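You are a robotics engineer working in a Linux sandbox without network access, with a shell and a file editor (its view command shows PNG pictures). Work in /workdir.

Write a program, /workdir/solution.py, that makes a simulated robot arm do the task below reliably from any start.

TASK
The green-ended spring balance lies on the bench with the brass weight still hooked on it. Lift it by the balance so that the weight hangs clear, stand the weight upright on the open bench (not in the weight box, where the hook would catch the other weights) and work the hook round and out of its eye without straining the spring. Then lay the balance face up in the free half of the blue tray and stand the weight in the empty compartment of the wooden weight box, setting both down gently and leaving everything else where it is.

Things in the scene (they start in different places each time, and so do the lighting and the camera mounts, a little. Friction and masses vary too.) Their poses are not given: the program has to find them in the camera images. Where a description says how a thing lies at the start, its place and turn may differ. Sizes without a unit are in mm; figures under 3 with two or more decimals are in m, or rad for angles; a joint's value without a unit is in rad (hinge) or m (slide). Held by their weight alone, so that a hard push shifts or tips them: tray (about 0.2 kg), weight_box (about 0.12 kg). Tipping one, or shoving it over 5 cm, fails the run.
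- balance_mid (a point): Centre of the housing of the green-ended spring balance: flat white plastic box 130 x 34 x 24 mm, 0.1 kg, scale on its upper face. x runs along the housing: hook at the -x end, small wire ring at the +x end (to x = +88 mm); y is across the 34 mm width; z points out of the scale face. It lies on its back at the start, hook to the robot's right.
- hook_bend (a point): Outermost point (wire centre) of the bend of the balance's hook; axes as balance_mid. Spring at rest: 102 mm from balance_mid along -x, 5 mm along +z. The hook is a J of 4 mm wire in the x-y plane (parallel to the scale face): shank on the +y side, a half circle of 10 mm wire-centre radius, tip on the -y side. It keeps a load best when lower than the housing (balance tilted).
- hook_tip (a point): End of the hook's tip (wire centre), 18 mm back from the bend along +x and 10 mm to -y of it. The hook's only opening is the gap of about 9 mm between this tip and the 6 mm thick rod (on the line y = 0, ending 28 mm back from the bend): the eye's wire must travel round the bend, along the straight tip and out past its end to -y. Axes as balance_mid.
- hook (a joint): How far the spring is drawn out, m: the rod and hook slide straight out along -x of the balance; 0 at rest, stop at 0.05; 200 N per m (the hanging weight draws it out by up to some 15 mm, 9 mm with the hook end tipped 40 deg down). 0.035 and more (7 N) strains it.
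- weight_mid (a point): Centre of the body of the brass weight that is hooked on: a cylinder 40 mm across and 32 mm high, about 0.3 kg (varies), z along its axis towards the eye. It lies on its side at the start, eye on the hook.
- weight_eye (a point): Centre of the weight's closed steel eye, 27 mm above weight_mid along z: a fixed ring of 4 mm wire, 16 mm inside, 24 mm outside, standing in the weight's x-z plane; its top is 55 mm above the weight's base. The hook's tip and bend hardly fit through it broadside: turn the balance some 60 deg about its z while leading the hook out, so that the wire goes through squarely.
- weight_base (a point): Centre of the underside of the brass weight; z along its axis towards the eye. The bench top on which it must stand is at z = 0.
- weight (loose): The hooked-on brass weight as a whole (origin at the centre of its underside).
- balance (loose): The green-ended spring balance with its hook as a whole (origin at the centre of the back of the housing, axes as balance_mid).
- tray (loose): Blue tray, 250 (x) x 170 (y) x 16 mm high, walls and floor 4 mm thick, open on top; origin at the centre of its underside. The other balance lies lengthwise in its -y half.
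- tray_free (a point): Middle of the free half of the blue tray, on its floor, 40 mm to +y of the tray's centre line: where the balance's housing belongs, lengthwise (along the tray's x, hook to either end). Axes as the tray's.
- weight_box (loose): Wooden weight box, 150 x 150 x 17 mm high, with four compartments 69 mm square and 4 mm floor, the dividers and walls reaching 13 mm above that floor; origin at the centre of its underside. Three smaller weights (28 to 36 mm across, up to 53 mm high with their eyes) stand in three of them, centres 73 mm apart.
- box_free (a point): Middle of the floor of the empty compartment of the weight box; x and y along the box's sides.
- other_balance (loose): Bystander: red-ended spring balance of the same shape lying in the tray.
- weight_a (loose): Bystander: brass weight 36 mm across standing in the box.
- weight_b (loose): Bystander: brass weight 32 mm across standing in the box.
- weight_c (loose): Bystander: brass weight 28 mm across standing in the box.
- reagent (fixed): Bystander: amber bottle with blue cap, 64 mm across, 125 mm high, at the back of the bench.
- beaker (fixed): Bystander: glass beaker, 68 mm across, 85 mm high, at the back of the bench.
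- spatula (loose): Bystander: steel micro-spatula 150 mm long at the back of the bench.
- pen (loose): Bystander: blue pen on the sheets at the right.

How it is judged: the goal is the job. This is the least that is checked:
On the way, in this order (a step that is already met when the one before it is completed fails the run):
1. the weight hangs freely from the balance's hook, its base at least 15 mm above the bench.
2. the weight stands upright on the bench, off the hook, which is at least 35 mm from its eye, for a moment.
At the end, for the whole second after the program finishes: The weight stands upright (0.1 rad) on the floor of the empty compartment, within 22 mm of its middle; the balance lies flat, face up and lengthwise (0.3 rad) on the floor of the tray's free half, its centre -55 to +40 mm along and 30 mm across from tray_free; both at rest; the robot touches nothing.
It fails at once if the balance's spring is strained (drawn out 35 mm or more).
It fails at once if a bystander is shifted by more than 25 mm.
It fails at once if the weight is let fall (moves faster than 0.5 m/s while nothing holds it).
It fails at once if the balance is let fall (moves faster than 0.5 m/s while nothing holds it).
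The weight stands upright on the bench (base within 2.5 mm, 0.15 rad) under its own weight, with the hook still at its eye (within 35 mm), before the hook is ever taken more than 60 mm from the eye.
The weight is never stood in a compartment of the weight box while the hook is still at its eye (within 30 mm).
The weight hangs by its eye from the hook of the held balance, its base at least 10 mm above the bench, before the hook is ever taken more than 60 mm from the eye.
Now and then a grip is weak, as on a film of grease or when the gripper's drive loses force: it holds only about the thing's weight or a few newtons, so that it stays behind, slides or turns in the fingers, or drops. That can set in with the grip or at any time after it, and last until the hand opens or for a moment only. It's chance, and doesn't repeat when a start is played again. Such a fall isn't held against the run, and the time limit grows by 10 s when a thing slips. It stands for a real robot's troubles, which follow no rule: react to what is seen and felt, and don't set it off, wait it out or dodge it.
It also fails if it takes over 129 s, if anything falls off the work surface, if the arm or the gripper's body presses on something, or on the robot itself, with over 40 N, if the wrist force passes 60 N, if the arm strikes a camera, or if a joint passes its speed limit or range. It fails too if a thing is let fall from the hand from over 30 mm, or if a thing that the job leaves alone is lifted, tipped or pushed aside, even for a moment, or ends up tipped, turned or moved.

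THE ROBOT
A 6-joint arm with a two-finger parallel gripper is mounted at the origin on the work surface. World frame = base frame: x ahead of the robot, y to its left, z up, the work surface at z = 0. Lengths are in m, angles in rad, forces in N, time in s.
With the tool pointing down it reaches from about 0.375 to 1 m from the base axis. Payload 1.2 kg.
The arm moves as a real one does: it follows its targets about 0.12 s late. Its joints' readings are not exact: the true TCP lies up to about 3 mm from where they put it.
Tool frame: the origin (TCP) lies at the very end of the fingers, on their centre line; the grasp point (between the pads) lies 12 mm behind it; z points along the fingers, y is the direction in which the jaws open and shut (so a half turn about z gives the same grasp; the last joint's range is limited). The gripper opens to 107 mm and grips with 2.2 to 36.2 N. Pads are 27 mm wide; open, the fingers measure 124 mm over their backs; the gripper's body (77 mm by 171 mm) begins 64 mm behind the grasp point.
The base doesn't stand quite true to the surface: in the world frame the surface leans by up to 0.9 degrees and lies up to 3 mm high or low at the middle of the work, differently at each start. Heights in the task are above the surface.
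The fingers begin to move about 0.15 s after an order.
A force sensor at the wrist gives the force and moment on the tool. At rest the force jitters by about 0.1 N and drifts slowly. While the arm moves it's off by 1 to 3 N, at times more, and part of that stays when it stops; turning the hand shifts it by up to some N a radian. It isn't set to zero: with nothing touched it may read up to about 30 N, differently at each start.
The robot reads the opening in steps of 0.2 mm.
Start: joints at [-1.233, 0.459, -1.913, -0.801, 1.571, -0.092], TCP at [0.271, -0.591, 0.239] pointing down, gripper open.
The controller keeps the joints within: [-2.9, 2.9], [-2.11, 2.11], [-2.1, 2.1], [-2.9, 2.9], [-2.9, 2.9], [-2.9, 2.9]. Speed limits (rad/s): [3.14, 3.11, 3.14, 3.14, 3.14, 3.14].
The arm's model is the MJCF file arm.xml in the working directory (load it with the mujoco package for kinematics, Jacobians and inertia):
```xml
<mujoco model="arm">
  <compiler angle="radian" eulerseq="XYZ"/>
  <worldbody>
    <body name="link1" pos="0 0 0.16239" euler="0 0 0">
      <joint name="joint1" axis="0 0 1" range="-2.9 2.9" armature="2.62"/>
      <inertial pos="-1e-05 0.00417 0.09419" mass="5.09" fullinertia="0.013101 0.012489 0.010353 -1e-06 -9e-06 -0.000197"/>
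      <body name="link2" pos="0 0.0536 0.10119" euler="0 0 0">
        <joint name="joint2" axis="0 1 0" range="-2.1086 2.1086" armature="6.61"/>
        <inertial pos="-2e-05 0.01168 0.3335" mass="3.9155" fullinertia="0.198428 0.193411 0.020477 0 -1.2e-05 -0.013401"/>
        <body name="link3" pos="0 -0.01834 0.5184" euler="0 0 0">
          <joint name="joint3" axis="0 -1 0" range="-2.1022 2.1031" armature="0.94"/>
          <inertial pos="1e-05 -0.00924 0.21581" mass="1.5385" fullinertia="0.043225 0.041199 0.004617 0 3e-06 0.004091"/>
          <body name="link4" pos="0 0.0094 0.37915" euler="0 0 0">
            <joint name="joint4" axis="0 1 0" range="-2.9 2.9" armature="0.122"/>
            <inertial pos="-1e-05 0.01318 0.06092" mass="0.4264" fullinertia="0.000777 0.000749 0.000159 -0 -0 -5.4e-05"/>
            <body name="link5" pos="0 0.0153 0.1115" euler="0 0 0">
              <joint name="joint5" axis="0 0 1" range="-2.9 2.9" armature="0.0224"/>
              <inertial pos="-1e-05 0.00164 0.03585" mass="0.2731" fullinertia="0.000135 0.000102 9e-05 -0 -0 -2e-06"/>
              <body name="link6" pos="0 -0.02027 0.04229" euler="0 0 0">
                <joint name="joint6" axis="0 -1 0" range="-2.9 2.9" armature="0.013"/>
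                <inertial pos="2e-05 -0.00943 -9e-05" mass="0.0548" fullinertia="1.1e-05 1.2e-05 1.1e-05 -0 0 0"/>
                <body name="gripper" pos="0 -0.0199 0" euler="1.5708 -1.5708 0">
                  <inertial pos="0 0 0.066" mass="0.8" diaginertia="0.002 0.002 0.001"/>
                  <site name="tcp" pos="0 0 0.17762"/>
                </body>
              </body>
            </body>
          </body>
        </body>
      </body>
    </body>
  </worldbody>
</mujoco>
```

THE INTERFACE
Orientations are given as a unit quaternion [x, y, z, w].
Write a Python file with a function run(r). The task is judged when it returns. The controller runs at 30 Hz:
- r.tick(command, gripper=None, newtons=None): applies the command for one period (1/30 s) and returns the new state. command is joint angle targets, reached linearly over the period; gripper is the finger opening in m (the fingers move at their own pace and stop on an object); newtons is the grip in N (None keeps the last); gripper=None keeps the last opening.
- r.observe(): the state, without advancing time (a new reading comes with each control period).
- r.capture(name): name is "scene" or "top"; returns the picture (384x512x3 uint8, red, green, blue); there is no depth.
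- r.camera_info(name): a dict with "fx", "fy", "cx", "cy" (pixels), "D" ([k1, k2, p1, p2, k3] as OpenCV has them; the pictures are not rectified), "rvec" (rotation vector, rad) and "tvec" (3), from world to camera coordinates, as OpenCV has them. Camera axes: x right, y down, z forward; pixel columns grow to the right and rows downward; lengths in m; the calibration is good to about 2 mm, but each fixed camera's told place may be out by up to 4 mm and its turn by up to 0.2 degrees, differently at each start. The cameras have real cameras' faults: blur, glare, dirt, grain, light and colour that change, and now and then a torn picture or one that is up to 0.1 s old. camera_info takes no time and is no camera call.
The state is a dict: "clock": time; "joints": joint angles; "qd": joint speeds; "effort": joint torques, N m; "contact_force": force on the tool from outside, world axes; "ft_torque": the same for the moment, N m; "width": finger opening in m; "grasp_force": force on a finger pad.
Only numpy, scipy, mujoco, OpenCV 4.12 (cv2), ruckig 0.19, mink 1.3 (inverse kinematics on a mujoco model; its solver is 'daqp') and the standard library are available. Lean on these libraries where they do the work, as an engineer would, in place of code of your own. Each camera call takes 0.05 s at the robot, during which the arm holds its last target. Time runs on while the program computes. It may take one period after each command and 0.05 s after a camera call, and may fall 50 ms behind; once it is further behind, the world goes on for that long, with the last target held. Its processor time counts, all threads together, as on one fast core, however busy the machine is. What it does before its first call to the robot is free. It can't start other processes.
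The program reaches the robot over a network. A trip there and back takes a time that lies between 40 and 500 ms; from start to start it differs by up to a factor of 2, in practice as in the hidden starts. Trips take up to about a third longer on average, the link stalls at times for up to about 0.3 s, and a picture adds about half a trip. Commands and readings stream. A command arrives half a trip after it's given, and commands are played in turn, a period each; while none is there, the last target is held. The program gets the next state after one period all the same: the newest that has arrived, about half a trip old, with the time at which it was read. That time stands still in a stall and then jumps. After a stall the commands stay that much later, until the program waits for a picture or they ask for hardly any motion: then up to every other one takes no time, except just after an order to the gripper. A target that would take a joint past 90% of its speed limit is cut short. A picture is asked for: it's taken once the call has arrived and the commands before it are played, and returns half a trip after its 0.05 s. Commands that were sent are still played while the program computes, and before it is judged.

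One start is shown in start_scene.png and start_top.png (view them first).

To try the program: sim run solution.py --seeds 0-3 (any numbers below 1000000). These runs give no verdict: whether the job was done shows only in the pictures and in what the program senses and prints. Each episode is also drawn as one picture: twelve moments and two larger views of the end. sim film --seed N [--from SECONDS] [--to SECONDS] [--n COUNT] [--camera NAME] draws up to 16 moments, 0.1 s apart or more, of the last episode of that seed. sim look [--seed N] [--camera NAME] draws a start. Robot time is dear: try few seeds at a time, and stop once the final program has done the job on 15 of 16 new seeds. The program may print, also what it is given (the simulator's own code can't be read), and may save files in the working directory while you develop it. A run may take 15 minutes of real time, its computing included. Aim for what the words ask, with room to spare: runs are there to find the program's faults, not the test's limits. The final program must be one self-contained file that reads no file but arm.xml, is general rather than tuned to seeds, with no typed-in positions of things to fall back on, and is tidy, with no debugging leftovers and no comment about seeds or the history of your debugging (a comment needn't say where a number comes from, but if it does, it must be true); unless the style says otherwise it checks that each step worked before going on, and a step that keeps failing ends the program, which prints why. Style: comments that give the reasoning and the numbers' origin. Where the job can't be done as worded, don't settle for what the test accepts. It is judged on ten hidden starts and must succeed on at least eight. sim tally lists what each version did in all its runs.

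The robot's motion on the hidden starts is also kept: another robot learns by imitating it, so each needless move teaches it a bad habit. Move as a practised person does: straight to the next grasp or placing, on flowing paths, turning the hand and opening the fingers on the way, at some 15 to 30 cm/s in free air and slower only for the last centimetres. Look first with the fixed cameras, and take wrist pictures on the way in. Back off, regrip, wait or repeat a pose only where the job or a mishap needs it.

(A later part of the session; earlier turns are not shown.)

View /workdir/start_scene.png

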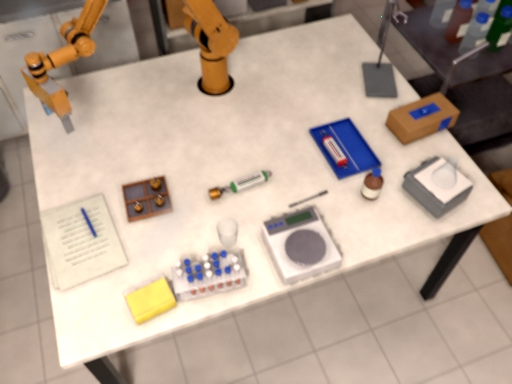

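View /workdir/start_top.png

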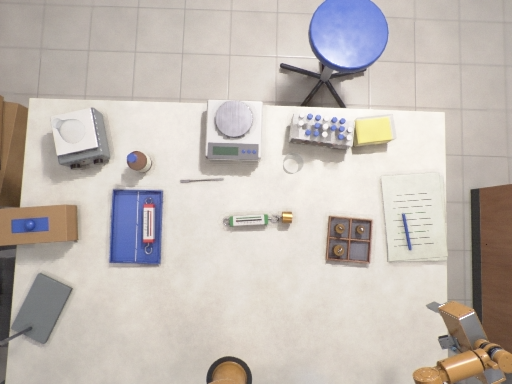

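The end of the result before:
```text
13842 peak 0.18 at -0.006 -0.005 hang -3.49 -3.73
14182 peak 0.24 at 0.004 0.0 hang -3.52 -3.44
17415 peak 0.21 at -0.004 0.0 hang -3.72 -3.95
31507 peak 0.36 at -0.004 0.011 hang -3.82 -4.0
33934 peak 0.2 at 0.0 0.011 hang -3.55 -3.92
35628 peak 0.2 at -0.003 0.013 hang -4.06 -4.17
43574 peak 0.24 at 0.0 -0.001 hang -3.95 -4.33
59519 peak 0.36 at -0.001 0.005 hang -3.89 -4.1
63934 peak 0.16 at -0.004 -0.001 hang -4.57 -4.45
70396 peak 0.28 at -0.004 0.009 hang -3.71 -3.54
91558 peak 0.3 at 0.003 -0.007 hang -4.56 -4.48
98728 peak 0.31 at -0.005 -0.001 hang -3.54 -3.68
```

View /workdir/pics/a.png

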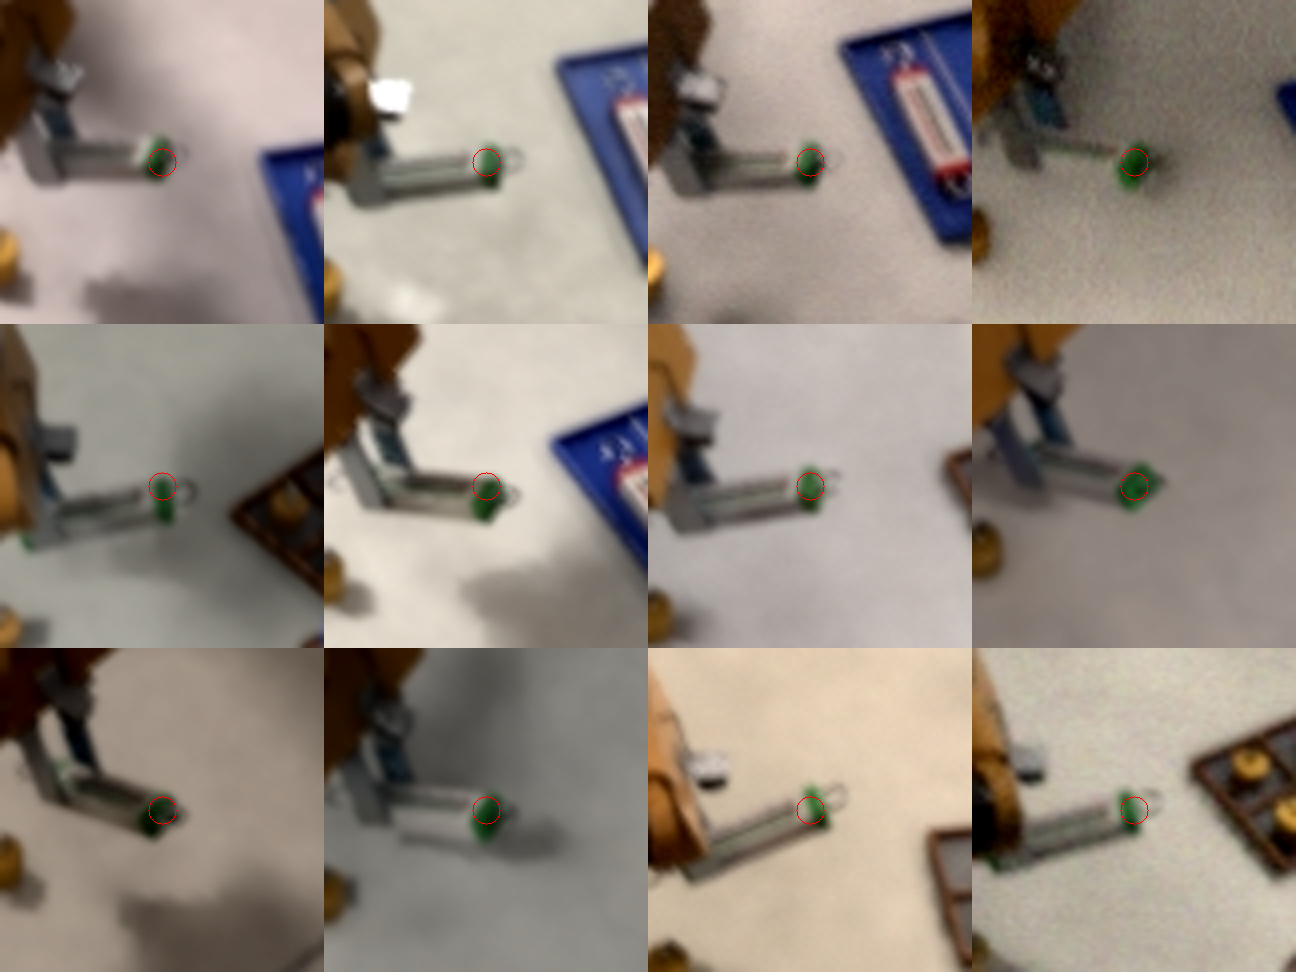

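```bash
cd /workdir/dev; cat > tear.py <<'E'
from util import *
for f in sorted(glob.glob('/workdir/data/cap_*')):
    d=pickle.load(open(f,'rb'))
    for n in('top','scene'):
        I=[im.astype(np.float32).mean(2) for im in d['im'][n]]; M=np.median(I,0).astype(np.float32); o=[]
        for im in I:
            sh=np.array([cv2.phaseCorrelate(M[r:r+32],im[r:r+32],cv2.createHanningWindow((512,32),cv2.CV_32F))[0] for r in range(0,384,32)])
            o.append('%.1f/%.0f'%(abs(sh).max(),abs(im/im.mean()*M.mean()-M).mean(1).max()))
        print(n,o,end='   ')
    print()
E
python tear.py
```

```text
top ['0.0/0', '0.3/28', '0.6/37', '0.4/40']   scene ['0.2/10', '0.2/26', '0.2/32', '0.3/38']   
top ['0.1/0', '0.2/32', '0.4/43', '0.5/47']   scene ['0.1/3', '0.3/25', '0.4/33', '0.4/35']   
top ['0.1/0', '0.1/27', '0.4/36', '0.4/39']   scene ['0.1/4', '0.3/21', '0.5/27', '0.6/30']   
top ['0.1/1', '0.6/29', '0.6/40', '0.4/42']   scene ['0.1/6', '0.2/30', '0.5/36', '0.6/38']   
top ['0.1/4', '0.3/25', '0.5/33', '0.5/36']   scene ['0.0/4', '0.2/23', '0.4/30', '0.5/33']   
top ['0.0/0', '0.2/33', '0.3/44', '0.5/48']   scene ['0.1/2', '0.2/22', '0.2/30', '0.3/33']   
top ['0.1/4', '0.2/29', '0.3/37', '0.3/40']   scene ['0.1/1', '0.2/24', '0.3/32', '0.5/35']   
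top ['0.0/0', '0.4/28', '0.6/38', '0.6/41']   scene ['0.0/0', '0.3/18', '0.5/23', '0.7/25']
```

```bash
cd /workdir/dev; sed -i 's/M\[r:r+32\],im\[r:r+32\]/M[r:r+32].copy(),im[r:r+32].copy()/' tear.py; python tear.py; cat > allpics.py <<'E'
from logr import load
from util import *
ims=[e[2] for f in sorted(glob.glob('../data/log_*')) for e in load(f) if e[0]=='pic' and e[1]=='top'][:36]
save('a.png',np.vstack([np.hstack([im[90:330,20:470] for im in ims[i:i+4]]) for i in range(0,36,4)]))
E
python allpics.py
```

View /workdir/pics/a.png

```text
top ['0.0/0', '0.0/0', '0.1/0', '0.0/0']   scene ['0.2/17', '0.1/18', '0.1/19', '0.1/22']   
top ['0.1/0', '0.0/0', '0.0/0', '0.0/0']   scene ['0.1/4', '0.1/4', '0.1/8', '0.1/8']   
top ['0.1/1', '0.1/1', '0.0/1', '0.1/1']   scene ['0.1/6', '0.0/4', '0.0/3', '0.1/2']   
top ['0.1/2', '0.1/3', '0.1/11', '0.1/5']   scene ['0.1/9', '0.1/14', '0.1/15', '0.0/8']   
top ['0.1/7', '0.1/2', '0.1/3', '0.1/2']   scene ['0.0/7', '0.0/1', '0.0/1', '0.1/1']   
top ['0.0/0', '0.1/0', '0.1/0', '0.0/0']   scene ['0.1/4', '0.1/4', '0.1/4', '0.1/4']   
top ['0.1/6', '0.1/8', '0.1/5', '0.2/5']   scene ['0.1/2', '0.1/2', '0.1/2', '0.1/2']   
top ['0.0/1', '0.0/1', '0.0/1', '0.1/2']   scene ['0.0/1', '0.1/2', '0.1/0', '0.0/0']
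```

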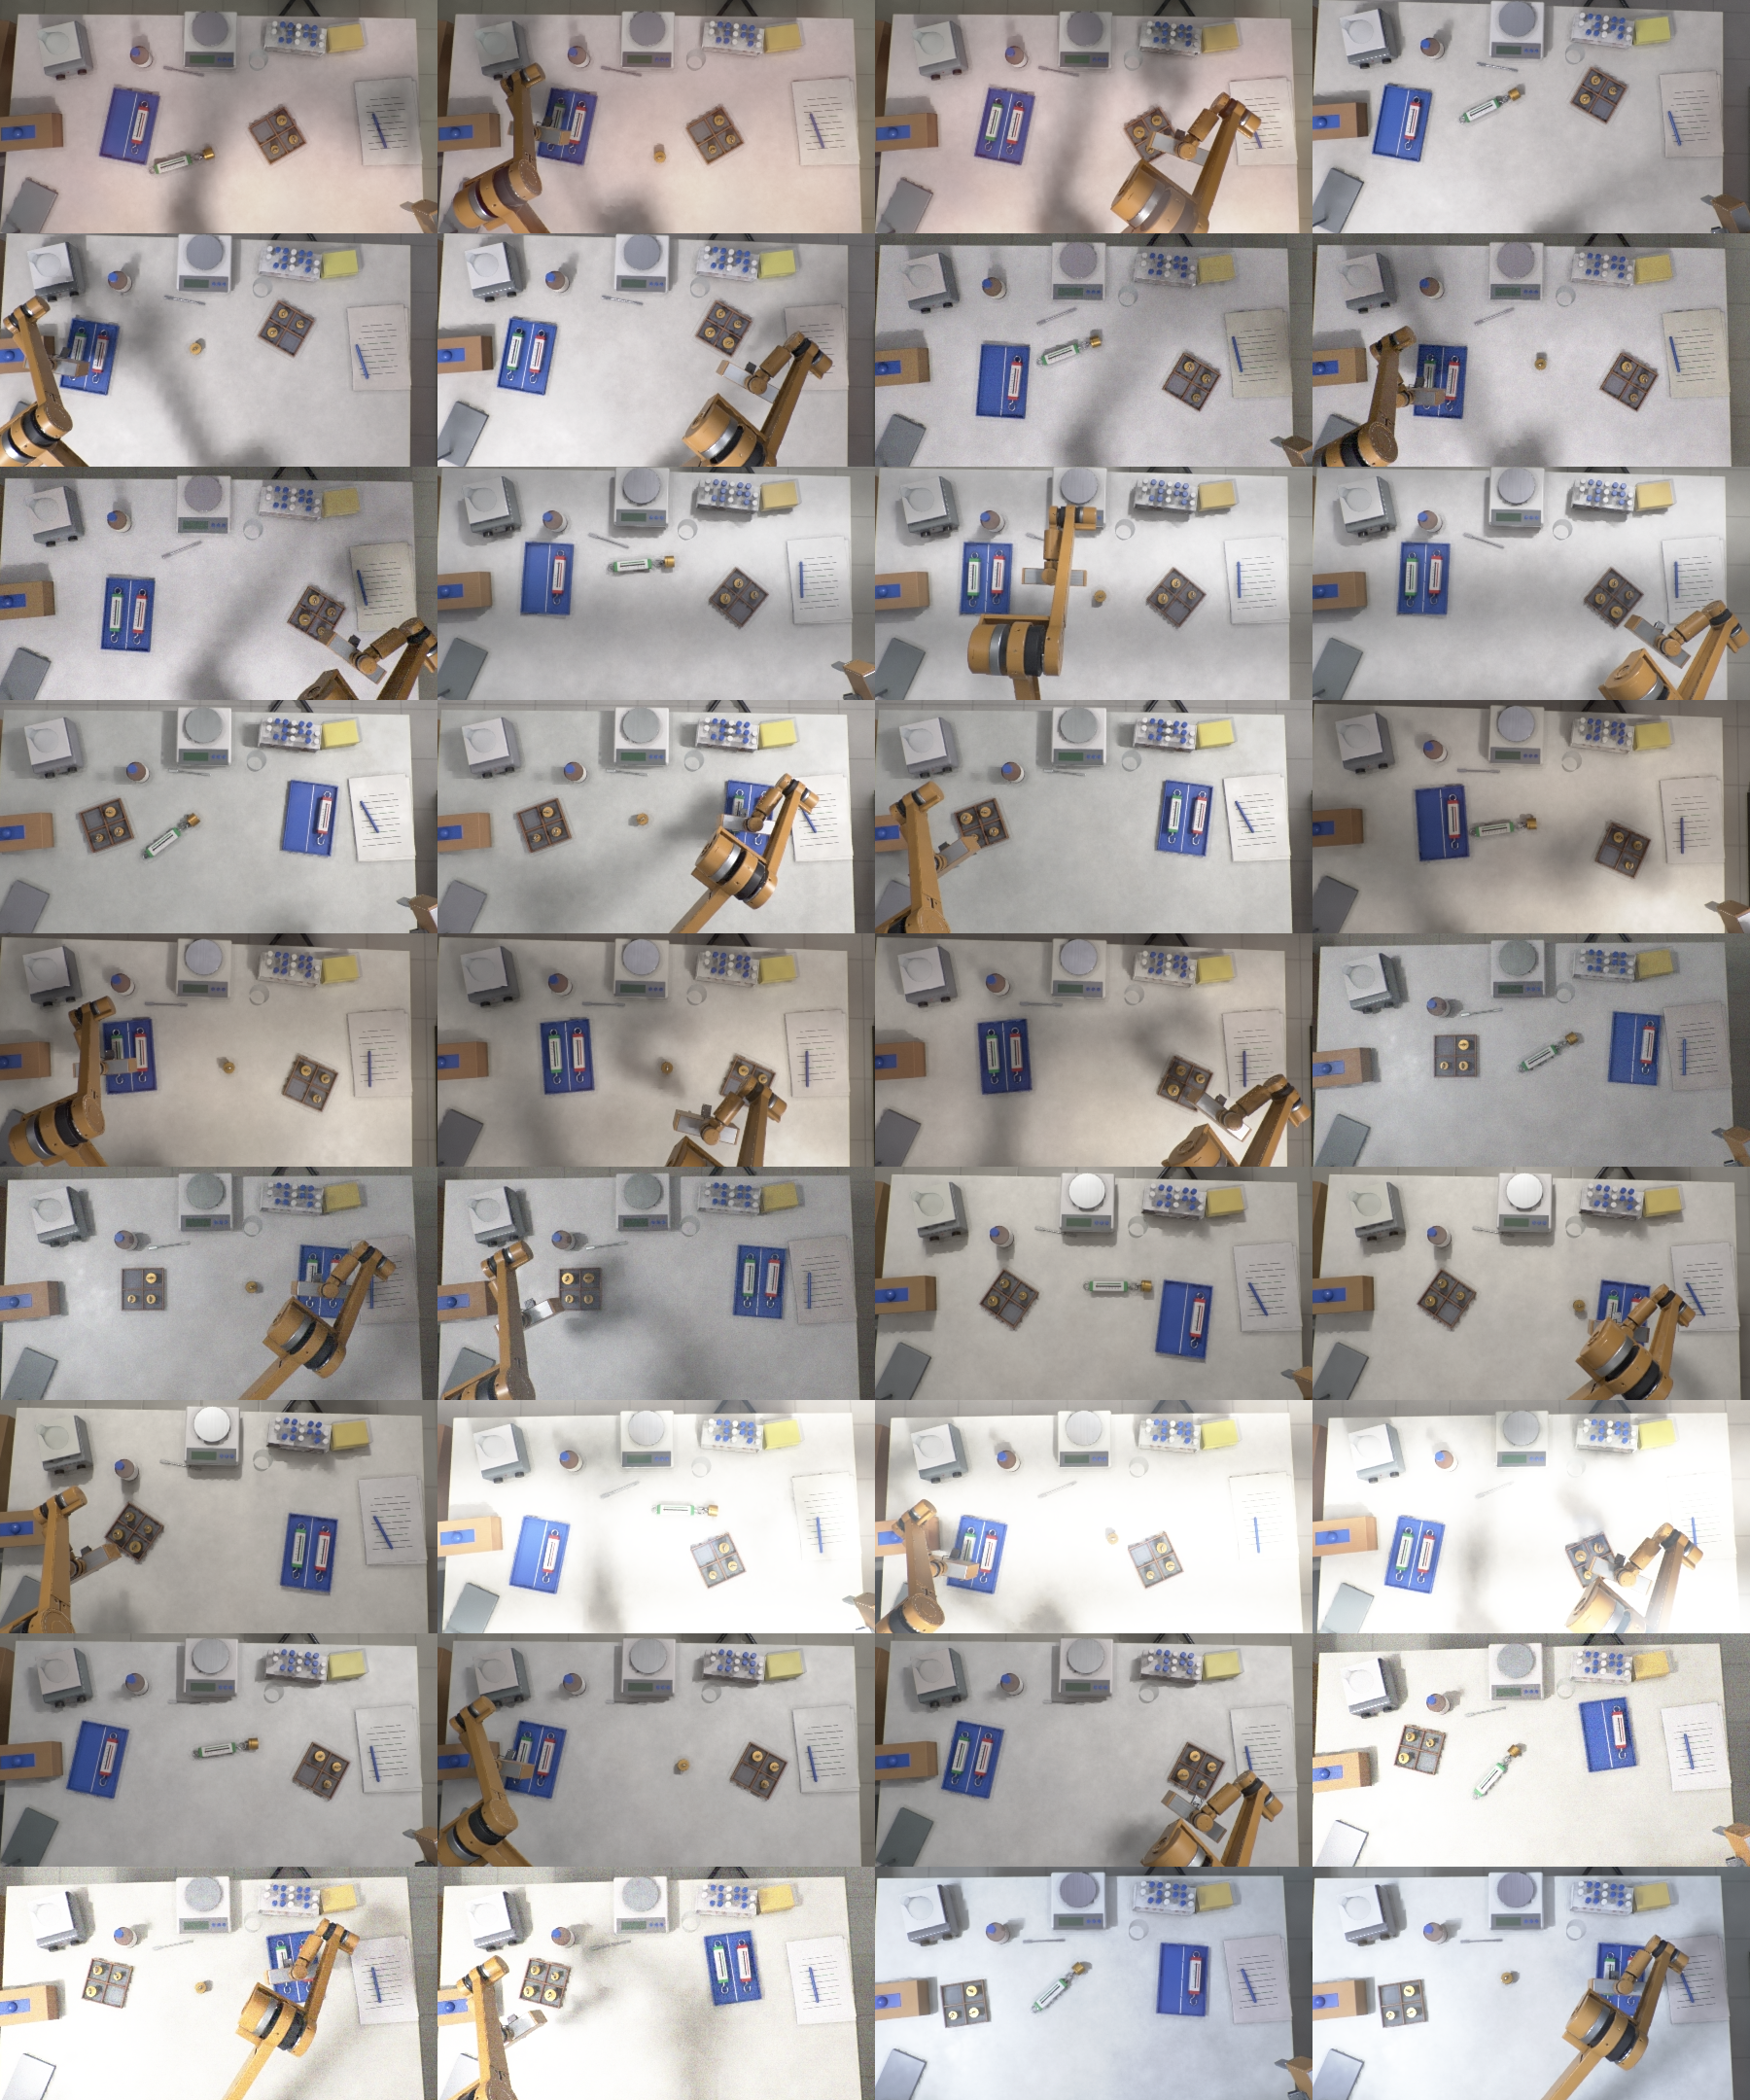

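```bash
cd /workdir/dev; cat > bot.py <<'E'
import sys; sys.path[:0]=['/workdir']
import solution as S, glob, numpy as np,pickle
from logr import load
cap=S.Shape('cap','blue',.12,.04,0,.3,lambda x,y:np.hypot(x,y)<.018)
V=[]
for f in glob.glob('../data/log_*'):
    L=load(f); V.append(S.View([e for e in L if e[0]=='pic'][0][2],L[0][1]['top']))
for f in glob.glob('../data/cap_*'):
    d=pickle.load(open(f,'rb')); V.append(S.View(d['im']['top'][0],d['info']['top']))
import io,contextlib
for v in V:
    b=io.StringIO()
    with contextlib.redirect_stdout(b): c=v.find(cap,(.68,.85,.15,.4)); S_=[v.find(s) for s in(S.BALANCE,S.TRAY,S.BOX)]; v.find(S.WEIGHT,S.around(S_[0][:2]-.128*S.heading(S_[0][2]%np.pi),.05))
    print(c[:2].round(3),[l.split()[-1] for l in b.getvalue().splitlines()])
E
python bot.py
```

```text
[0.714 0.303] ['0.95', '0.97', '0.88', '0.89', '0.96']
[0.781 0.302] ['0.95', '0.93', '0.88', '0.87', '0.95']
[0.779 0.286] ['0.95', '0.95', '0.87', '0.85', '0.96']
[0.714 0.238] ['0.95', '0.95', '0.87', '0.84', '0.96']
[0.777 0.252] ['0.93', '0.91', '0.87', '0.79', '0.96']
[0.741 0.287] ['0.95', '0.97', '0.87', '0.86', '0.96']
[0.714 0.291] ['0.95', '0.95', '0.87', '0.76', '0.96']
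[0.76  0.279] ['0.96', '0.96', '0.87', '0.92', '0.94']
[0.747 0.313] ['0.96', '0.94', '0.87', '0.87', '0.96']
[0.733 0.289] ['0.95', '0.96', '0.87', '0.84', '0.96']
[0.773 0.304] ['0.96', '0.98', '0.88', '0.89', '0.96']
[0.778 0.271] ['0.97', '0.97', '0.87', '0.81', '0.96']
[0.733 0.289] ['0.94', '0.97', '0.87', '0.84', '0.96']
[0.766 0.262] ['0.95', '0.95', '0.87', '0.88', '0.96']
[0.745 0.279] ['0.95', '0.95', '0.87', '0.88', '0.96']
[0.777 0.252] ['0.93', '0.92', '0.87', '0.78', '0.95']
[0.714 0.303] ['0.95', '0.97', '0.88', '0.89', '0.96']
[0.76  0.267] ['0.95', '0.91', '0.86', '0.84', '0.96']
[0.781 0.302] ['0.95', '0.95', '0.88', '0.87', '0.95']
[0.759 0.28 ] ['0.85', '0.93', '0.87', '0.79', '0.97']
```

```bash
cd /workdir; cp solution.py dev/sol_v1.py; python - <<'E'
s=open('solution.py').read()
head=s[:s.index("class Arm:")]
old=head[head.index("# The bench may be 3 mm high"):head.index("HANG_TILT =")]
head=head.replace(old,'''# A grip is [x, y, z, lean]: the TCP seen from the point that poses refer to, and the hand's
# tilt against the thing's.
NO_GRIP = np.zeros(4)
# The bench may be 3 mm high and the TCP 3 mm low, so the fingertips stay 8 mm above it.
TIP_CLEARANCE = 0.008
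# Seen from the hook's bend. Gripping 40 mm towards the hook more than halves the load's twist
# on the pads, and still leaves the eye room to pass the fingers.
BALANCE_GRIP = np.array([-0.040 - BEND_X, 0, TIP_CLEARANCE - HOOK_Z, 0])
# Seen from the weight's base: the fingertips stay above the box's 13 mm dividers.
WEIGHT_GRIP = np.array([0, 0, 0.018, 0])
FIRM = 36.0     # all the gripper has; neither thing is fragile
LOOSE = 5.0     # lets a thing that has turned in the fingers swivel flat again

''')
head=head.replace("TRIES = 4","TRIES = 5     # a recovery costs up to 20 s of the 129 s allowed")
head=head.replace('''def at_height(pose, z):
    return np.r_[pose[:2], z, pose[3:]]
''','''def at_height(pose, z):
    return np.r_[pose[:2], z, pose[3:]]


def regripped(pose, old, new):
    """The same placing of the hand, expressed for another grip."""
    turned = np.r_[pose[:4], pose[4] + old[3] - new[3]]
    turned[:3] += axes(pose) @ old[:3] - axes(turned) @ new[:3]
    return turned
''')
body='''class Arm:
    """Streams poses to the robot and watches its readings."""
    # In the wrist posture of the start, the elbow's limit keeps the upright hand beyond 0.61 m.
    # With the wrist folded back (joint 4 positive, joint 5 negative) it covers 0.33 to 0.72 m.
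    # These are joints 2 to 5 in the middle of that range.
    FOLDED = np.array([0.9, -1.5, 2.3, -np.pi / 2])
    # Of the two equal grasps, this one keeps joint 6 near the middle of its range.
    TOOL_AXES = np.diag([-1.0, 1.0, -1.0])
    JOINT_MARGIN = np.array([0.1, 0.1, 0.05, 0.15, 0.1, 0.1])

    def __init__(self, robot):
        self.robot = robot
        self.model = mink.Configuration(MODEL)
        self.tool_task = mink.FrameTask("tcp", "site", 1.0, 0.3)
        self.limits = [mink.ConfigurationLimit(MODEL, min_distance_from_limits=0.02)]
        self.state = robot.observe()
        self.q = np.array(self.state["joints"])
        self.grip = NO_GRIP
        self.pose = self.measured()
        self.forces = deque([np.array(self.state["contact_force"])], maxlen=9)
        self.unloaded = self.force()    # the sensor's reading with nothing held
        self.held_width = None          # of the thing that should be between the fingers
        self.order, self.order_in = {}, 0

    # Kinematics.

    def solve(self, pose, grip, q, steps, tasks=None):
        """Joints for a pose, starting from q, and the error that is left."""
        tasks = tasks or [self.tool_task]
        hand = regripped(pose, grip, NO_GRIP)
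        tasks[0].set_target(mink.SE3.from_rotation_and_translation(
            mink.SO3.from_matrix(axes(hand) @ self.TOOL_AXES), hand[:3]))
        self.model.update(q)
        for _ in range(steps):
            change = mink.solve_ik(self.model, tasks, 1.0, "daqp", 1e-5, limits=self.limits)
            self.model.integrate_inplace(change, 1.0)
        return self.model.q.copy(), np.linalg.norm(tasks[0].compute_error(self.model))

    def joints_for(self, pose, grip):
        """Folded-wrist joints for a pose, or None if it is out of comfortable reach."""
        azimuth = np.arctan2(pose[1], pose[0])
        seed = np.r_[azimuth, self.FOLDED, np.clip(azimuth - pose[3], -2.8, 2.8)]
        q, error = self.solve(pose, grip, seed, 8)
        inside = np.all(abs(q) < MODEL.jnt_range[:, 1] - self.JOINT_MARGIN)
        return q if error < 1e-3 and inside else None

    def reaches(self, grip, *poses):
        return all(self.joints_for(pose, grip) is not None for pose in poses)

    def measured(self):
        """The pose at the time of the newest reading."""
        self.model.update(np.array(self.state["joints"]))
        tcp = self.model.get_transform_frame_to_world("tcp", "site")
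        frame = tcp.rotation().as_matrix() @ self.TOOL_AXES
        yaw = nearest_turn(np.arctan2(frame[1, 0], frame[0, 0]), np.pi / 4, 2 * np.pi)
        return regripped(np.r_[tcp.translation(), yaw, np.arcsin(frame[2, 0])], NO_GRIP, self.grip)

    def refer_to(self, grip):
        """Let poses refer to another point of the hand; nothing moves."""
        self.pose, self.grip = regripped(self.pose, self.grip, grip), grip

    def sight_clearance(self, q, camera, points):
        """How far the arm, at these joints, stays off a camera's lines of sight to the points."""
        self.model.update(q)
        data = self.model.data
        across_hand = 0.06 * data.site_xmat[0, 1::3]
        body = data.site_xpos[0] - 0.11 * data.site_xmat[0, 2::3]
        chain = np.vstack([data.xpos[2:], data.site_xpos, body - across_hand, body + across_hand])
        # Radii from the upper arm down to the gripper's body, judged from the pictures.
        radii = np.repeat([0.11, 0.08, 0.05, 0.04, 0.04, 0.04, 0.04, 0.05], 6)
        balls = np.linspace(chain[:-1], chain[1:], 6, axis=1).reshape(-1, 3) - camera
        rays = (points - camera) / np.linalg.norm(points - camera, axis=1, keepdims=True)
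        return np.min(np.linalg.norm(np.cross(balls, rays[:, None]), axis=2) - radii)

    # Sensing.

    def force(self, samples=9):
        return np.median(list(self.forces)[-samples:], axis=0)

    def load(self):
        """The weight of whatever the hand carries."""
        return self.unloaded[2] - self.force()[2]

    def holding(self):
        return self.held_width is not None and abs(self.state["width"] - self.held_width) < 0.004

    def trouble(self):
        if self.held_width is not None and not self.holding():
            return "the thing has left the fingers"
        if np.linalg.norm(self.force(2) - self.unloaded) > 25:
            return "the hand has run into something"
        return None

    # Motion.

    def fingers(self, after=0.0, **order):
        """Give the gripper an order along with a coming joint command."""
        self.order, self.order_in = order, round(after / PERIOD)

    def send(self, q):
        self.q = q
        self.state = self.robot.tick(q, **(self.order if self.order_in == 0 else {}))
        self.order_in -= 1
        self.forces.append(np.array(self.state["contact_force"]))

    def step(self, pose):
        q, error = self.solve(pose, self.grip, self.q, 2)
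        if error > 0.03:
            raise Failure(f"the hand cannot reach {pose.round(3)}")
        self.pose = pose.copy()
        self.send(q)

    def wait(self, seconds):
        for _ in range(round(seconds / PERIOD)):
            self.send(self.q)

    def follow(self, path, duration=None, until=None, guarded=True):
        """Play a path. True if until(t) ended it early; trouble brakes it and is raised."""
        duration = path.duration if duration is None else duration
        for t in np.arange(1, np.ceil(duration / PERIOD) + 1) * PERIOD:
            self.step(path(t))
            if until and until(t):
                return True
            trouble = guarded and self.trouble()
            if trouble:
                for later in np.cumsum([0.8, 0.6, 0.4, 0.2]) * PERIOD:
                    self.step(path(t + later))
                raise Mishap(trouble)
        return False

    def swing_in(self, target, grip):
        """Go from the start to a grasp, folding the wrist over on the way."""
        tcp = regripped(target, grip, NO_GRIP)
        # The fingertips follow an arc about the base, which keeps the elbow off its limit.
        start, end = (np.array([np.hypot(*p[:2]), np.arctan2(p[1], p[0])])
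                      for p in (self.pose, tcp))
        length = np.hypot(end[0] - start[0], (end[1] - start[1]) * (end[0] + start[0]) / 2)
        across, duration = stroke(length, FREE)
        # Half way the hand lies level, with its body below the TCP, so it sinks late.
        sink = Path(self.pose).to(at_height(self.pose, TRAVEL_Z), (0.15, 0.4, 3.0))
        sink_from = max(duration - sink.duration - 0.1, 0)
        sink.to(at_height(self.pose, tcp[2]), NEAR, 0.35)
        # The wrist's joints turn evenly; the other three keep the fingertips on their path.
        tasks = [mink.FrameTask("tcp", "site", 1.0, 0.0),
                 mink.PostureTask(MODEL, [0, 0, 0, 1.0, 1.0, 1.0])]
        first, goal = self.q.copy(), self.joints_for(target, grip)
        for t in np.arange(PERIOD, sink_from + sink.duration + PERIOD, PERIOD):
            radius, azimuth = start + (end - start) * across(t)
            point = np.r_[radius * heading(azimuth), sink(t - sink_from)[2], tcp[3:]]
            tasks[1].set_target(first + (goal - first) * across(t))
            self.send(self.solve(point, NO_GRIP, self.q, 3, tasks)[0])
        self.pose, self.grip = target.copy(), grip

    def feel_down(self, path, velocity, depth, rise):
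        """Follow a path that runs out into a creep, until the upward force grows by rise.

        Returns the pose at which that was felt, or None after creeping down by depth.
        """
        blend = 0.3
        begin = max(path.duration - blend, 0)
        before = deque([self.force()[2]], maxlen=20)
        trail = deque(maxlen=3)

        def creeping(t):
            late = max(t - begin, 0)
            return path(t) + velocity * (late - blend * (1 - np.exp(-late / blend)))

        def felt(t):
            # The reading is only quiet enough once the hand has slowed for the last 8 mm.
            pose = self.measured()
            if t < begin or pose[2] > path.end[2] + 0.008:
                before.append(self.forces[-1][2])
                return False
            trail.append((pose, self.forces[-1][2] - np.median(before)))
            return len(trail) == trail.maxlen and all(extra > rise for _, extra in trail)

        if self.follow(creeping, path.duration + depth / -velocity[2], felt):
            return trail[0][0]
        return None

    def come_down_on(self, grasp, wary):
        """Cross to a grasp and sink onto it; if wary, stop where the fingers meet anything."""
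        path = Path(self.pose).over(grasp, TRAVEL_Z - self.grip[2])
        if not wary:
            self.follow(path.to(grasp, NEAR, 0.3))
            return
        touch = self.feel_down(path.to(grasp + 0.016 * UP, NEAR, 0.3), -0.009 * UP, 0.016, TOUCH)
        if touch is not None:
            self.follow(Path(self.pose).to(touch + 0.002 * UP, NEAR), guarded=False)
            self.wait(0.6)

    def grasp(self, width):
        """Close on a thing of this width and confirm it."""
        self.fingers(gripper=0.0, newtons=FIRM)
        widths = deque(maxlen=3)
        for _ in range(round(1.5 / PERIOD)):
            self.send(self.q)
            widths.append(self.state["width"])
            if self.state["grasp_force"] < 0.5:
                self.unloaded = self.force()
            elif len(widths) == 3 and np.ptp(widths) < 0.0005 and widths[-1] < width + 0.004:
                break
        self.held_width = width
        if not self.holding():
            raise Mishap(f"the fingers closed to {1000 * self.state['width']:.0f} mm")

    def release(self):
        """Open 8 mm a side, which fits beside the tray's wall and between the weights."""
        self.fingers(gripper=max(self.held_width or 0, self.state["width"]) + 0.016)
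        self.held_width = None
        self.wait(0.25)

    def set_down(self, path, target):
        """Lower the held thing until it touches, near the target's height, and let go."""
        # A lean of 0.9 deg over 0.35 m and the TCP's error make the height uncertain by 8 mm.
        # The touch is reported about 0.5 s late and the arm yields 1 mm to some 6 N, so
        # creeping at 5 mm/s keeps the push near 15 N.
        path.to(target + 0.008 * UP, NEAR, 0.35)
        touch = self.feel_down(path, -0.005 * UP, 0.024, TOUCH)
        print("   touch", None if touch is None else round(1e3 * (touch[2] - target[2]), 1))  # DEV
        if touch is None:
            raise Mishap("nothing was felt under the thing")
        self.release()


# --------------------------------------------------------------------------------- the job

class Job:
    """Knows where the things are, as last seen or felt, and does the next step that is due."""

    def __init__(self, robot):
        self.robot = robot
        self.arm = Arm(robot)
        self.top_camera = camera_place(robot.camera_info("top"))
        self.hooked = True
        self.first_try = True
        self.hoisted = False
        self.balance, self.weight, self.box, self.tray = self.survey()
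        self.compartment = self.box[:2] + rot2(self.box[2]) @ [CELL_OFFSET, CELL_OFFSET]
        self.tray_free = self.tray[:2] + rot2(self.tray[2]) @ [0, 0.040]
        print("   bal", self.balance.round(3), "w", self.weight.round(3), "tray", self.tray_free.round(3), "box", self.compartment.round(3))  # DEV

    def say(self, text):
        print(f"{self.arm.state['clock']:5.1f} s: {text}")

    # Looking.

    def view(self, camera="top"):
        return View(self.robot.capture(camera), self.robot.camera_info(camera))

    def locate(self, shape, view, **where):
        """Find a thing in the view, failing that in a new one, then with the other camera."""
        for camera in (None, "top", "scene"):
            found = (self.view(camera) if camera else view).find(shape, **where)
            if found is not None:
                return found
        raise Failure(f"the {shape.name} cannot be seen")

    def survey(self):
        """Balance, weight, box and tray. A picture may be torn, so two have to agree."""
        last = None
        for _ in range(TRIES):
            view = self.view()
            balance = self.locate(BALANCE, view)
            balance[2] = nearest_turn(balance[2], np.pi / 2, np.pi)     # hook to the right
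            weight = self.locate(WEIGHT, view, area=around(bend_of(balance), 0.05))
            box = self.locate(BOX, view)
            tray = self.locate(TRAY, view)
            other = self.locate(OTHER_BALANCE, view, area=around(tray, 0.07))
            if (other[:2] - tray[:2]) @ heading(tray[2] + np.pi / 2) > 0:
                tray[2] += np.pi                # the other balance marks the -y half
            places = np.array([balance, box, tray])[:, :2]
            if last is not None and abs(places - last).max() < 0.003:
                return balance, weight[:2], box, tray
            last = places
        raise Failure("the pictures do not agree on where the things are")

    def locate_weight(self, view, reach):
        def other_weights(points):
            return ((distance_from(self.box, BOX_HALF, points) == 0)
                    & (np.linalg.norm(points - self.compartment, axis=-1) > CELL_OFFSET))
        self.weight = self.locate(WEIGHT, view, area=around(self.weight, reach),
                                  avoid=other_weights)[:2]

    def look(self, leeway):
        """Lift the hand just out of the top camera's way, and find balance and weight again.

        leeway is how far they may be from where they should be.
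        """
        arm = self.arm
        arm.refer_to(NO_GRIP)
        caps = self.balance[:2] + np.outer([-CAP_X, CAP_X], heading(self.balance[2]))
        points = np.c_[np.vstack([caps, self.weight]), np.zeros(3)]
        poses = [np.r_[radius * heading(azimuth), 0.12, arm.pose[3], 0]
                 for radius in (0.40, 0.48, 0.56) for azimuth in np.linspace(-0.8, 0.8, 17)]
        best, aside = -np.inf, arm.pose
        for pose in sorted(poses, key=lambda pose: np.linalg.norm(pose[:2] - arm.pose[:2])):
            q = arm.joints_for(pose, NO_GRIP)
            clearance = -np.inf if q is None else arm.sight_clearance(q, self.top_camera, points)
            if clearance > best:
                best, aside = clearance, pose
            if clearance > leeway:
                break
        path = Path(arm.pose).to(at_height(arm.pose, max(arm.pose[2], TRAVEL_Z + 0.015)), FREE)
        arm.follow(path.to(aside, FREE, 0.3), guarded=False)
        arm.wait(0.15)

        view = self.view()
        yaw = self.balance[2]
        self.balance = self.locate(BALANCE, view, area=around(self.balance, 0.05 + 3 * leeway))
        self.balance[2] = nearest_turn(self.balance[2], yaw, np.pi)
        self.locate_weight(view, 0.03 + 2 * leeway)
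        # Hooked on, the weight's middle is some 30 mm from the bend at most.
        self.hooked &= np.linalg.norm(self.weight - bend_of(self.balance)) < 0.05

    def check_seated(self):
        """Has the balance swivelled in the fingers? Its ring end, in the scene camera, tells."""
        arm = self.arm
        view = self.view("scene")
        pivot = np.array([arm.grip[0], 0, 0])
        swivels = np.radians(np.arange(-80, 81, 4))
        arc = np.c_[np.cos(swivels), 0 * swivels, np.sin(swivels)] * (CAP_X - BEND_X - pivot[0])
        green = np.mean([view.colour_at("green", arm.pose[:3] + (pivot + arc + [0, side, -0.005])
                                        @ axes(arm.pose).T) for side in (-0.01, 0, 0.01)], axis=0)
        print("   cap", green.max().round(2), np.degrees(swivels[green.argmax()]).round(), green[abs(swivels) < 0.1].max().round(2))  # DEV
        # In the pictures the cap gives 0.15 or more, and bare bench next to nothing.
        if green[abs(swivels) < 0.1].max() < 0.4 * green.max() and green.max() > 0.06:
            raise Mishap("the balance has turned in the fingers")
        return green.max() > 0.06

    def balance_in_tray(self):
        """Well inside what the task allows: -55 to +40 mm along, 30 mm across, 0.3 rad."""
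        along, across = (self.balance[:2] - self.tray_free) @ rot2(self.tray[2])
        skew = nearest_turn(self.balance[2] - self.tray[2], 0, np.pi)
        print("   in tray", round(along, 4), round(across, 4), round(skew, 3))  # DEV
        return abs(along) < 0.030 and abs(across) < 0.020 and abs(skew) < 0.2

    def weight_in_box(self):
        """On the floor between the walls it is at most 14.5 mm off along either side."""
        print("   in box", ((self.weight - self.compartment) @ rot2(self.box[2])).round(4))  # DEV
        return np.all(abs((self.weight - self.compartment) @ rot2(self.box[2])) < 0.016)

    # The balance.

    def take_balance(self):
        arm = self.arm
        in_tray = distance_from(self.tray, TRAY_HALF, self.balance[:2]) == 0
        grasp = np.r_[bend_of(self.balance), HOOK_Z + FLOOR * in_tray, self.balance[2], 0]
        # Without a load on the hook, the middle is the steadiest place to hold it.
        grip = BALANCE_GRIP if self.hooked else np.r_[-BEND_X, BALANCE_GRIP[1:]]
        if not arm.reaches(grip, grasp):
            raise Failure("the balance is out of reach")
        arm.fingers(gripper=BALANCE_WIDTH + (0.018 if in_tray else 0.030))
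        if self.first_try:
            arm.swing_in(grasp, grip)
        else:
            arm.refer_to(grip)
            arm.come_down_on(grasp, wary=not self.hooked)
            arm.refer_to(grip + [0, 0, arm.pose[2] - grasp[2], 0])
        arm.grasp(BALANCE_WIDTH)

    def standing_place(self, yaw):
        """The nearest place with open bench for the weight and for the turning balance."""
        x, y = np.meshgrid(np.arange(0.40, 0.58, 0.01), np.arange(-0.25, 0.25, 0.01))
        places = np.c_[x.ravel(), y.ravel()]
        swept = places[:, None] + [reach * heading(yaw - turn) for reach in (0, 0.06, 0.12, 0.19)
                                   for turn in np.radians([0, 30, 60, 90])]
        room = np.minimum(distance_from(self.box, BOX_HALF, swept),
                          distance_from(self.tray, TRAY_HALF, swept))
        # Wanted: 70 mm about the weight for the fingers, and 50 mm about the balance.
        lack = (2 * np.maximum(0.07 - room[:, 0], 0) + np.maximum(0.05 - room, 0).max(axis=1)
                + 2 * np.maximum(swept[..., 0] - OPEN_BENCH_X, 0).max(axis=1))
        cost = np.linalg.norm(places - self.arm.pose[:2], axis=1) + 5 * lack
        for place in places[np.argsort(cost)[:200]]:
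            # 30 mm nearer the base allows for the hook's travel while it is led out.
            turned = np.r_[place - [0.03, 0], EYE_Z, yaw - np.radians(60), np.radians(25)]
            hanging = np.r_[place, CARRY_Z, yaw, HANG_TILT]
            if self.arm.reaches(self.arm.grip, turned, hanging):
                return hanging
        raise Failure("there is no room on the bench to stand the weight")

    def hoist(self, place):
        """Lift the weight, straight up so that it does not roll, and bring it over the place."""
        arm = self.arm
        tops = (np.r_[arm.pose[:2], CARRY_Z, arm.pose[3], tilt]
                for tilt in np.linspace(HANG_TILT, 0, 5))
        top = next((p for p in tops if arm.reaches(arm.grip, p)), at_height(arm.pose, CARRY_Z))
        # The tilt leads, so the hook is already the lower end when it takes the load.
        path = Path(arm.pose).to(at_height(top, 0.04), NEAR).to(top, HOIST, 0.9)
        self.hoisted = True
        arm.follow(path.to(place, HANGING, 0.4))
        print("   hang", round(arm.load(), 2))  # DEV

    def weight_hangs(self):
        """Balance and weight are 3.9 N; the balance alone, or with the weight resting, far less."""
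        arm = self.arm
        if arm.load() < 3.0:
            arm.wait(0.6)       # for readings of the hand at rest
        if arm.load() > 3.0:
            return True
        if not self.check_seated():
            raise Mishap("the weight does not hang on the balance")
        # The balance is as it should be. Unless a mishap has unhooked the weight, the low
        # reading is the sensor's drift; the landing will confirm that.
        return self.first_try or arm.load() > 2.2

    def stand_weight(self):
        """Lower the hanging weight onto the bench; returns the centre of its eye."""
        arm = self.arm
        stretch = WEIGHT_LOAD * np.sin(HANG_TILT) / SPRING * axes(arm.pose)[:, 0]
        landing = EYE_Z + EYE_PLAY + stretch[2]
        path = Path(arm.pose).to(at_height(arm.pose, landing + 0.008), HOIST)
        # The hook draws back into the housing as the load comes off, so the hand gives way
        # towards it. At 12 mm/s the link's delay carries the hook to the middle of the eye.
        velocity = 0.012 * np.r_[-0.5 * heading(arm.pose[3]), -1, 0, 0]
        touch = arm.feel_down(path, velocity, 0.018 if self.first_try else 0.038, WEIGHT_LOAD / 2)
        if touch is None:
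            raise Mishap("the weight was not felt to land")

        # Within 5 mm, a landing off its height is down to the bench and the cameras.
        high = touch[2] - (landing - stretch[2] / 2)
        if high > 0.010:
            raise Mishap("the balance has turned in the fingers")
        if high < -0.005 and not self.first_try:
            # It was picked up with its hook end propped on the standing weight.
            pitch = -high / np.cos(HANG_TILT) / (HOUSING_END - BEND_X)
            grip = arm.grip + pitch * np.array([0, 0, arm.grip[0] + BEND_X - HOUSING_END, 1])
            touch = regripped(touch, arm.grip, grip)
            arm.refer_to(grip)
        eye = touch[:3] - stretch / 2 - [0, 0, EYE_PLAY]
        print("   eye", (1e3 * eye).round(1), "high", round(high * 1e3, 1), "now", (1e3 * (arm.pose[:3] - eye)).round(1))  # DEV
        self.weight, self.hoisted = eye[:2], False
        return eye

    def lead_hook_out(self, eye):
        """True if the hook has risen clear without the weight."""
        arm = self.arm
        poses = [arm.pose]
        for _, along, across, above, turn, tilt in UNHOOK:
            yaw = arm.pose[3] - np.radians(turn)
            poses.append(np.r_[eye[:2] - rot2(yaw) @ [along, across] / 1000,
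                               eye[2] + above / 1000, yaw, np.radians(tilt)])
        # Repeating the end poses makes the shape-preserving spline start and end at rest.
        times = np.r_[-1, 0, UNHOOK[:, 0], UNHOOK[-1, 0] + 1]
        path = PchipInterpolator(times, [poses[0], *poses, poses[-1]])
        # Turning the hand shifts the force reading, so the one to compare with is taken after
        # the turn: 1.8 to 2.8 s along, allowing for the link's delay.
        readings = []
        arm.follow(path, UNHOOK[-1, 0], lambda t: readings.append(arm.forces[-1][2]))
        self.check_seated()
        arm.wait(0.1)
        lifted = np.median(readings[round(1.8 / PERIOD):round(2.8 / PERIOD)]) - arm.force(3)[2]
        print("   load after", round(lifted, 2), "abs", (arm.force(3) - arm.unloaded).round(1))  # DEV
        return lifted < WEIGHT_LOAD / 2

    def unhook(self):
        arm = self.arm
        place = self.standing_place(arm.pose[3])
        self.hoist(place)
        if not self.weight_hangs():
            return
        for _ in range(3):
            if self.lead_hook_out(self.stand_weight()):
                return
            self.say("the weight is still on the hook")
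            self.hoisted = True
            arm.follow(Path(arm.pose).to(place, HANGING))
        raise Mishap("the hook does not come out")

    def lay_in_tray(self):
        arm = self.arm
        near = nearest_turn(self.tray[2], arm.pose[3], np.pi)
        for yaw in (near, near - np.pi, near + np.pi):
            # The hook sticks out 16 mm further than the ring: centre the whole length.
            bend = self.tray_free + (BEND_X + 0.008) * heading(yaw)
            target = np.r_[bend, FLOOR + HOOK_Z, yaw, 0]
            if arm.reaches(arm.grip, target):
                break
        else:
            raise Failure("the tray is out of reach")
        if arm.state["grasp_force"] < FIRM / 2 and arm.pose[2] > TRAVEL_Z:
            raise Mishap("the grip has gone too weak to carry the balance")
        arm.set_down(Path(arm.pose).over(target, CARRY_Z), target)
        self.balance = np.r_[self.tray_free, yaw]

    def move_balance(self):
        self.take_balance()
        if self.hooked:
            self.unhook()
            self.hooked = self.hoisted = False
            self.say("the weight is off the hook")
        self.lay_in_tray()
        # The hook may have nudged the weight. If the arm hides it, where it landed will do.
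        if not self.weight_in_box() and self.arm.sight_clearance(
                self.arm.q, self.top_camera, np.array([[*self.weight, 0]])) > 0:
            was = self.weight  # DEV
            self.locate_weight(self.view(), 0.08)
            print("   moved", (1e3 * (self.weight - was)).round(1))  # DEV

    # The weight.

    def plan_weight_grip(self):
        """The grip, the grasp and the placing for the weight, which may be held from any side."""
        floor = FLOOR * (distance_from(self.box, BOX_HALF, self.weight) == 0)
        start, end = (np.arctan2(y, x) for x, y in (self.weight, self.compartment))
        target = np.r_[self.compartment, FLOOR, end, 0]
        # For a far compartment the hand leans back towards the base: that lengthens its reach
        # and keeps its body off the glassware. Beyond 30 deg the body would near the weights.
        least = np.interp(np.hypot(*self.compartment), [0.56, 0.66], [0, 25])
        for lean in np.radians(np.linspace(least, 30, 4)):
            grip = WEIGHT_GRIP + [0, 0, 0, lean]
            if self.arm.reaches(grip, target, at_height(target, TRAVEL_Z)):
                for turn in (0, 0.5, -0.5, 1.0, -1.0):
                    grasp = np.r_[self.weight, floor, start + turn, 0]
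                    if self.arm.reaches(grip, grasp, at_height(grasp, TRAVEL_Z)):
                        return grip, grasp, target
        raise Failure("the weight or its compartment is out of reach")

    def move_weight(self):
        arm = self.arm
        grip, grasp, target = self.plan_weight_grip()
        by_box = distance_from(self.box, BOX_HALF, self.weight) < 0.045
        arm.refer_to(grip)
        # The fingers open on the way, once they are clear of the tray.
        arm.fingers(after=0.6, gripper=WEIGHT_WIDTH + (0.018 if by_box else 0.030))
        arm.come_down_on(grasp, wary=by_box)
        arm.refer_to(grip + [0, 0, arm.pose[2] - grasp[2], 0])
        arm.grasp(WEIGHT_WIDTH)

        # It goes low over the box's 17 mm wall, unless it or a finger would pass another weight.
        corners = CELL_OFFSET * np.array([[-1, 1], [1, -1], [-1, -1]])
        others = self.box[:2] + corners @ rot2(self.box[2]).T
        way = np.linspace(self.weight, self.compartment, 60)
        crosses = np.linalg.norm(way[:, None] - others, axis=2).min() < 0.065
        arm.set_down(Path(arm.pose).over(target, TRAVEL_Z if crosses else 0.040), target)
        self.weight = self.compartment

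    # Mishaps.

    def let_go(self):
        """Put down whatever is still in the fingers, and note where to look for it."""
        arm = self.arm
        width, where = arm.held_width, arm.measured()
        if arm.holding():
            # A hoisted balance has swivelled hook down; drawing the hand back lays it flat.
            back = 0.035 * self.hoisted * heading(arm.pose[3])
            rest = FLOOR * (distance_from(self.tray, TRAY_HALF, where[:2]) == 0)
            rest += HOOK_Z if width == BALANCE_WIDTH else 0
            low = np.r_[arm.pose[:2] + back, min(arm.pose[2], rest + 0.028), arm.pose[3], 0]
            path = Path(arm.pose).to(low, NEAR)
            arm.fingers(after=max(path.duration - 0.4, 0), newtons=LOOSE)
            try:
                arm.feel_down(path, -0.012 * UP, low[2] - rest, TOUCH)
            except Mishap as mishap:
                self.say(str(mishap))
            where = arm.pose
        if width == BALANCE_WIDTH:
            self.balance = np.r_[where[:2] - BEND_X * heading(where[3]), where[3]]
        if width == WEIGHT_WIDTH or self.hoisted:
            self.weight = where[:2]
        self.hoisted = False
        arm.release()

    def run(self):
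        for _ in range(TRIES):
            try:
                if self.hooked or not self.balance_in_tray():
                    self.move_balance()
                if not self.weight_in_box():
                    self.move_weight()
                self.look(leeway=0.01)
            except Mishap as mishap:
                self.say(str(mishap))
                self.let_go()
                self.look(leeway=0.05)
            if not self.hooked and self.balance_in_tray() and self.weight_in_box():
                self.say("done: the balance is in the tray and the weight in the box")
                return
            self.first_try = False
        raise Failure(f"the things are still not in their places after {TRIES} tries")


def run(r):
    try:
        Job(r).run()
    except Failure as failure:
        print(f"stopped: {failure}")
'''
head=head.replace('''BALANCE_WIDTH = 0.034''','''HOUSING_END = 0.065
BALANCE_WIDTH = 0.034''')
head=head.replace('''
# Limits of speed''','''TRAVEL_Z = 0.075              # passes 18 mm over the tallest weight in the box
OPEN_BENCH_X = 0.65           # the back of the bench, beyond this, belongs to the glassware
TOUCH = 3.0                   # three times the force reading's scatter in slow motion

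# Limits of speed''')
head=head.replace('''def regripped(''','''def bend_of(balance):
    return balance[:2] + BEND_X * heading(balance[2])


def regripped(''')
head=head.replace('''        print("   match", shape.name, round(match, 2))  # DEV
''','''        if match < 0.75: print("   match", shape.name, round(match, 2))  # DEV
''')
open('solution.py','w').write(head+body)
E
cat > dev/inject.py <<'E'
"""Test harness: weakens the grip for a while, a set time after the n-th closing, to exercise the recovery."""
import sys,json; sys.path[:0]=['/workdir/dev','/workdir']
import solution
from logr import Log
class Inj(Log):
    def __init__(s,r):
        super().__init__(r); s.cfg=json.load(open('/workdir/dev/inj.json')); s.n=0; s.k=None; s.on=False
        s.cfg=s.cfg[int(abs(s.info['top']['tvec'][0])*1e7)%len(s.cfg)] if isinstance(s.cfg[0],list) else s.cfg
        print('inject',s.cfg)
    def tick(s,q,gripper=None,newtons=None):
        nth,t0,dur,kind=s.cfg
        if gripper==0.0:
            s.n+=1; s.k=0 if s.n==nth else None
        elif gripper: s.k=None
        if s.k is not None:
            s.k+=1
            if s.k==round(t0*30):
                newtons=2.2
                if kind=='drop': gripper=0.046
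            elif s.k==round((t0+dur)*30): newtons=36; gripper=0.0
        return super().tick(q,gripper,newtons)
def run(r): solution.run(Inj(r))
E
sim run dev/wrap.py --seeds 0-3 | grep -v -e drawn
```

```text
seed 0: ran (36.07 s, 0.47 s of it while the program computed)
  peaks (forces smoothed over 0.04 s; joint_speed as a share of its limit): {'wrist_N': 21.46, 'joint_speed': 0.45}
  printed:
    /workdir/data/log_86384.pkl
       bal [0.505 0.154 1.844] w [0.54  0.031] tray [0.459 0.392] box [ 0.397 -0.336]
       hang 3.91
       eye [461.9  13.1  44.9] high 1.9 now [ 0.1 -0.4  0.5]
       cap 0.18 8.0 0.14
       load after -0.29 abs [ 0.3 -0.5 -0.6]
     17.3 s: the weight is off the hook
       touch 2.9
       in box [ 0.2206 -0.2785]
       moved [ 3.2 -0.7]
       in box [ 0.218  -0.2804]
       touch -2.7
       in tray 0.0111 0.0066 0.008
       in box [ 0.0031 -0.002 ]
     33.9 s: done: the balance is in the tray and the weight in the box
seed 1: ran (31.12 s, 0.47 s of it while the program computed)
  peaks (forces smoothed over 0.04 s; joint_speed as a share of its limit): {'wrist_N': 13.34, 'joint_speed': 0.48}
  printed:
    /workdir/data/log_72758.pkl
       bal [ 0.6   -0.028  1.561] w [ 0.599 -0.156] tray [ 0.409 -0.256] box [0.592 0.308]
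       hang 4.37
       eye [ 460.  -133.7   52. ] high 9.0 now [-0.   1.1  3.4]
       cap 0.15 8.0 0.13
       load after 0.58 abs [-0.4 -0.1 -1.7]
     15.3 s: the weight is off the hook
       touch 5.8
       in box [-0.4611  0.0013]
       moved [-5.1  4. ]
       in box [-0.4587  0.0074]
       touch -1.8
       in tray 0.0 0.008 0.007
       in box [0.0131 0.0055]
     29.4 s: done: the balance is in the tray and the weight in the box
seed 2: ran (34.39 s, 0.47 s of it while the program computed)
  peaks (forces smoothed over 0.04 s; joint_speed as a share of its limit): {'wrist_N': 16.18, 'joint_speed': 0.43}
  printed:
    /workdir/data/log_11990.pkl
       bal [0.653 0.114 1.443] w [ 0.635 -0.017] tray [0.465 0.397] box [ 0.464 -0.205]
       hang 3.95
       eye [458.9   2.1  43.2] high 0.2 now [-0.  -0.6  0.1]
       cap 0.08 4.0 0.08
       load after 0.17 abs [ 0.1  0.  -1.2]
     18.1 s: the weight is off the hook
       touch 3.5
       in box [0.0294 0.2054]
       moved [5.  0.1]
       in box [0.0343 0.2046]
       touch 4.7
       in tray 0.0124 0.004 0.0
       in box [0.0013 0.0026]
     32.1 s: done: the balance is in the tray and the weight in the box
seed 3: ran (33.36 s, 0.47 s of it while the program computed)
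  peaks (forces smoothed over 0.04 s; joint_speed as a share of its limit): {'wrist_N': 15.58, 'joint_speed': 0.47}
  printed:
    /workdir/data/log_91252.pkl
       bal [ 0.618 -0.024  1.283] w [ 0.581 -0.148] tray [ 0.446 -0.246] box [0.513 0.398]
       hang 4.36
       eye [ 457.3 -119.    40.4] high -2.6 now [0.2 0.4 2.2]
       cap 0.26 0.0 0.26
       load after 0.29 abs [-0.  -0.3 -1.5]
     16.7 s: the weight is off the hook
       touch -3.0
       in box [-0.3016 -0.4234]
       moved [1.9 0.9]
       in box [-0.2995 -0.4235]
       touch 3.4
       in tray 0.0103 -0.001 0.01
       in box [ 0.0002 -0.0037]
     31.6 s: done: the balance is in the tray and the weight in the box
4 run
```

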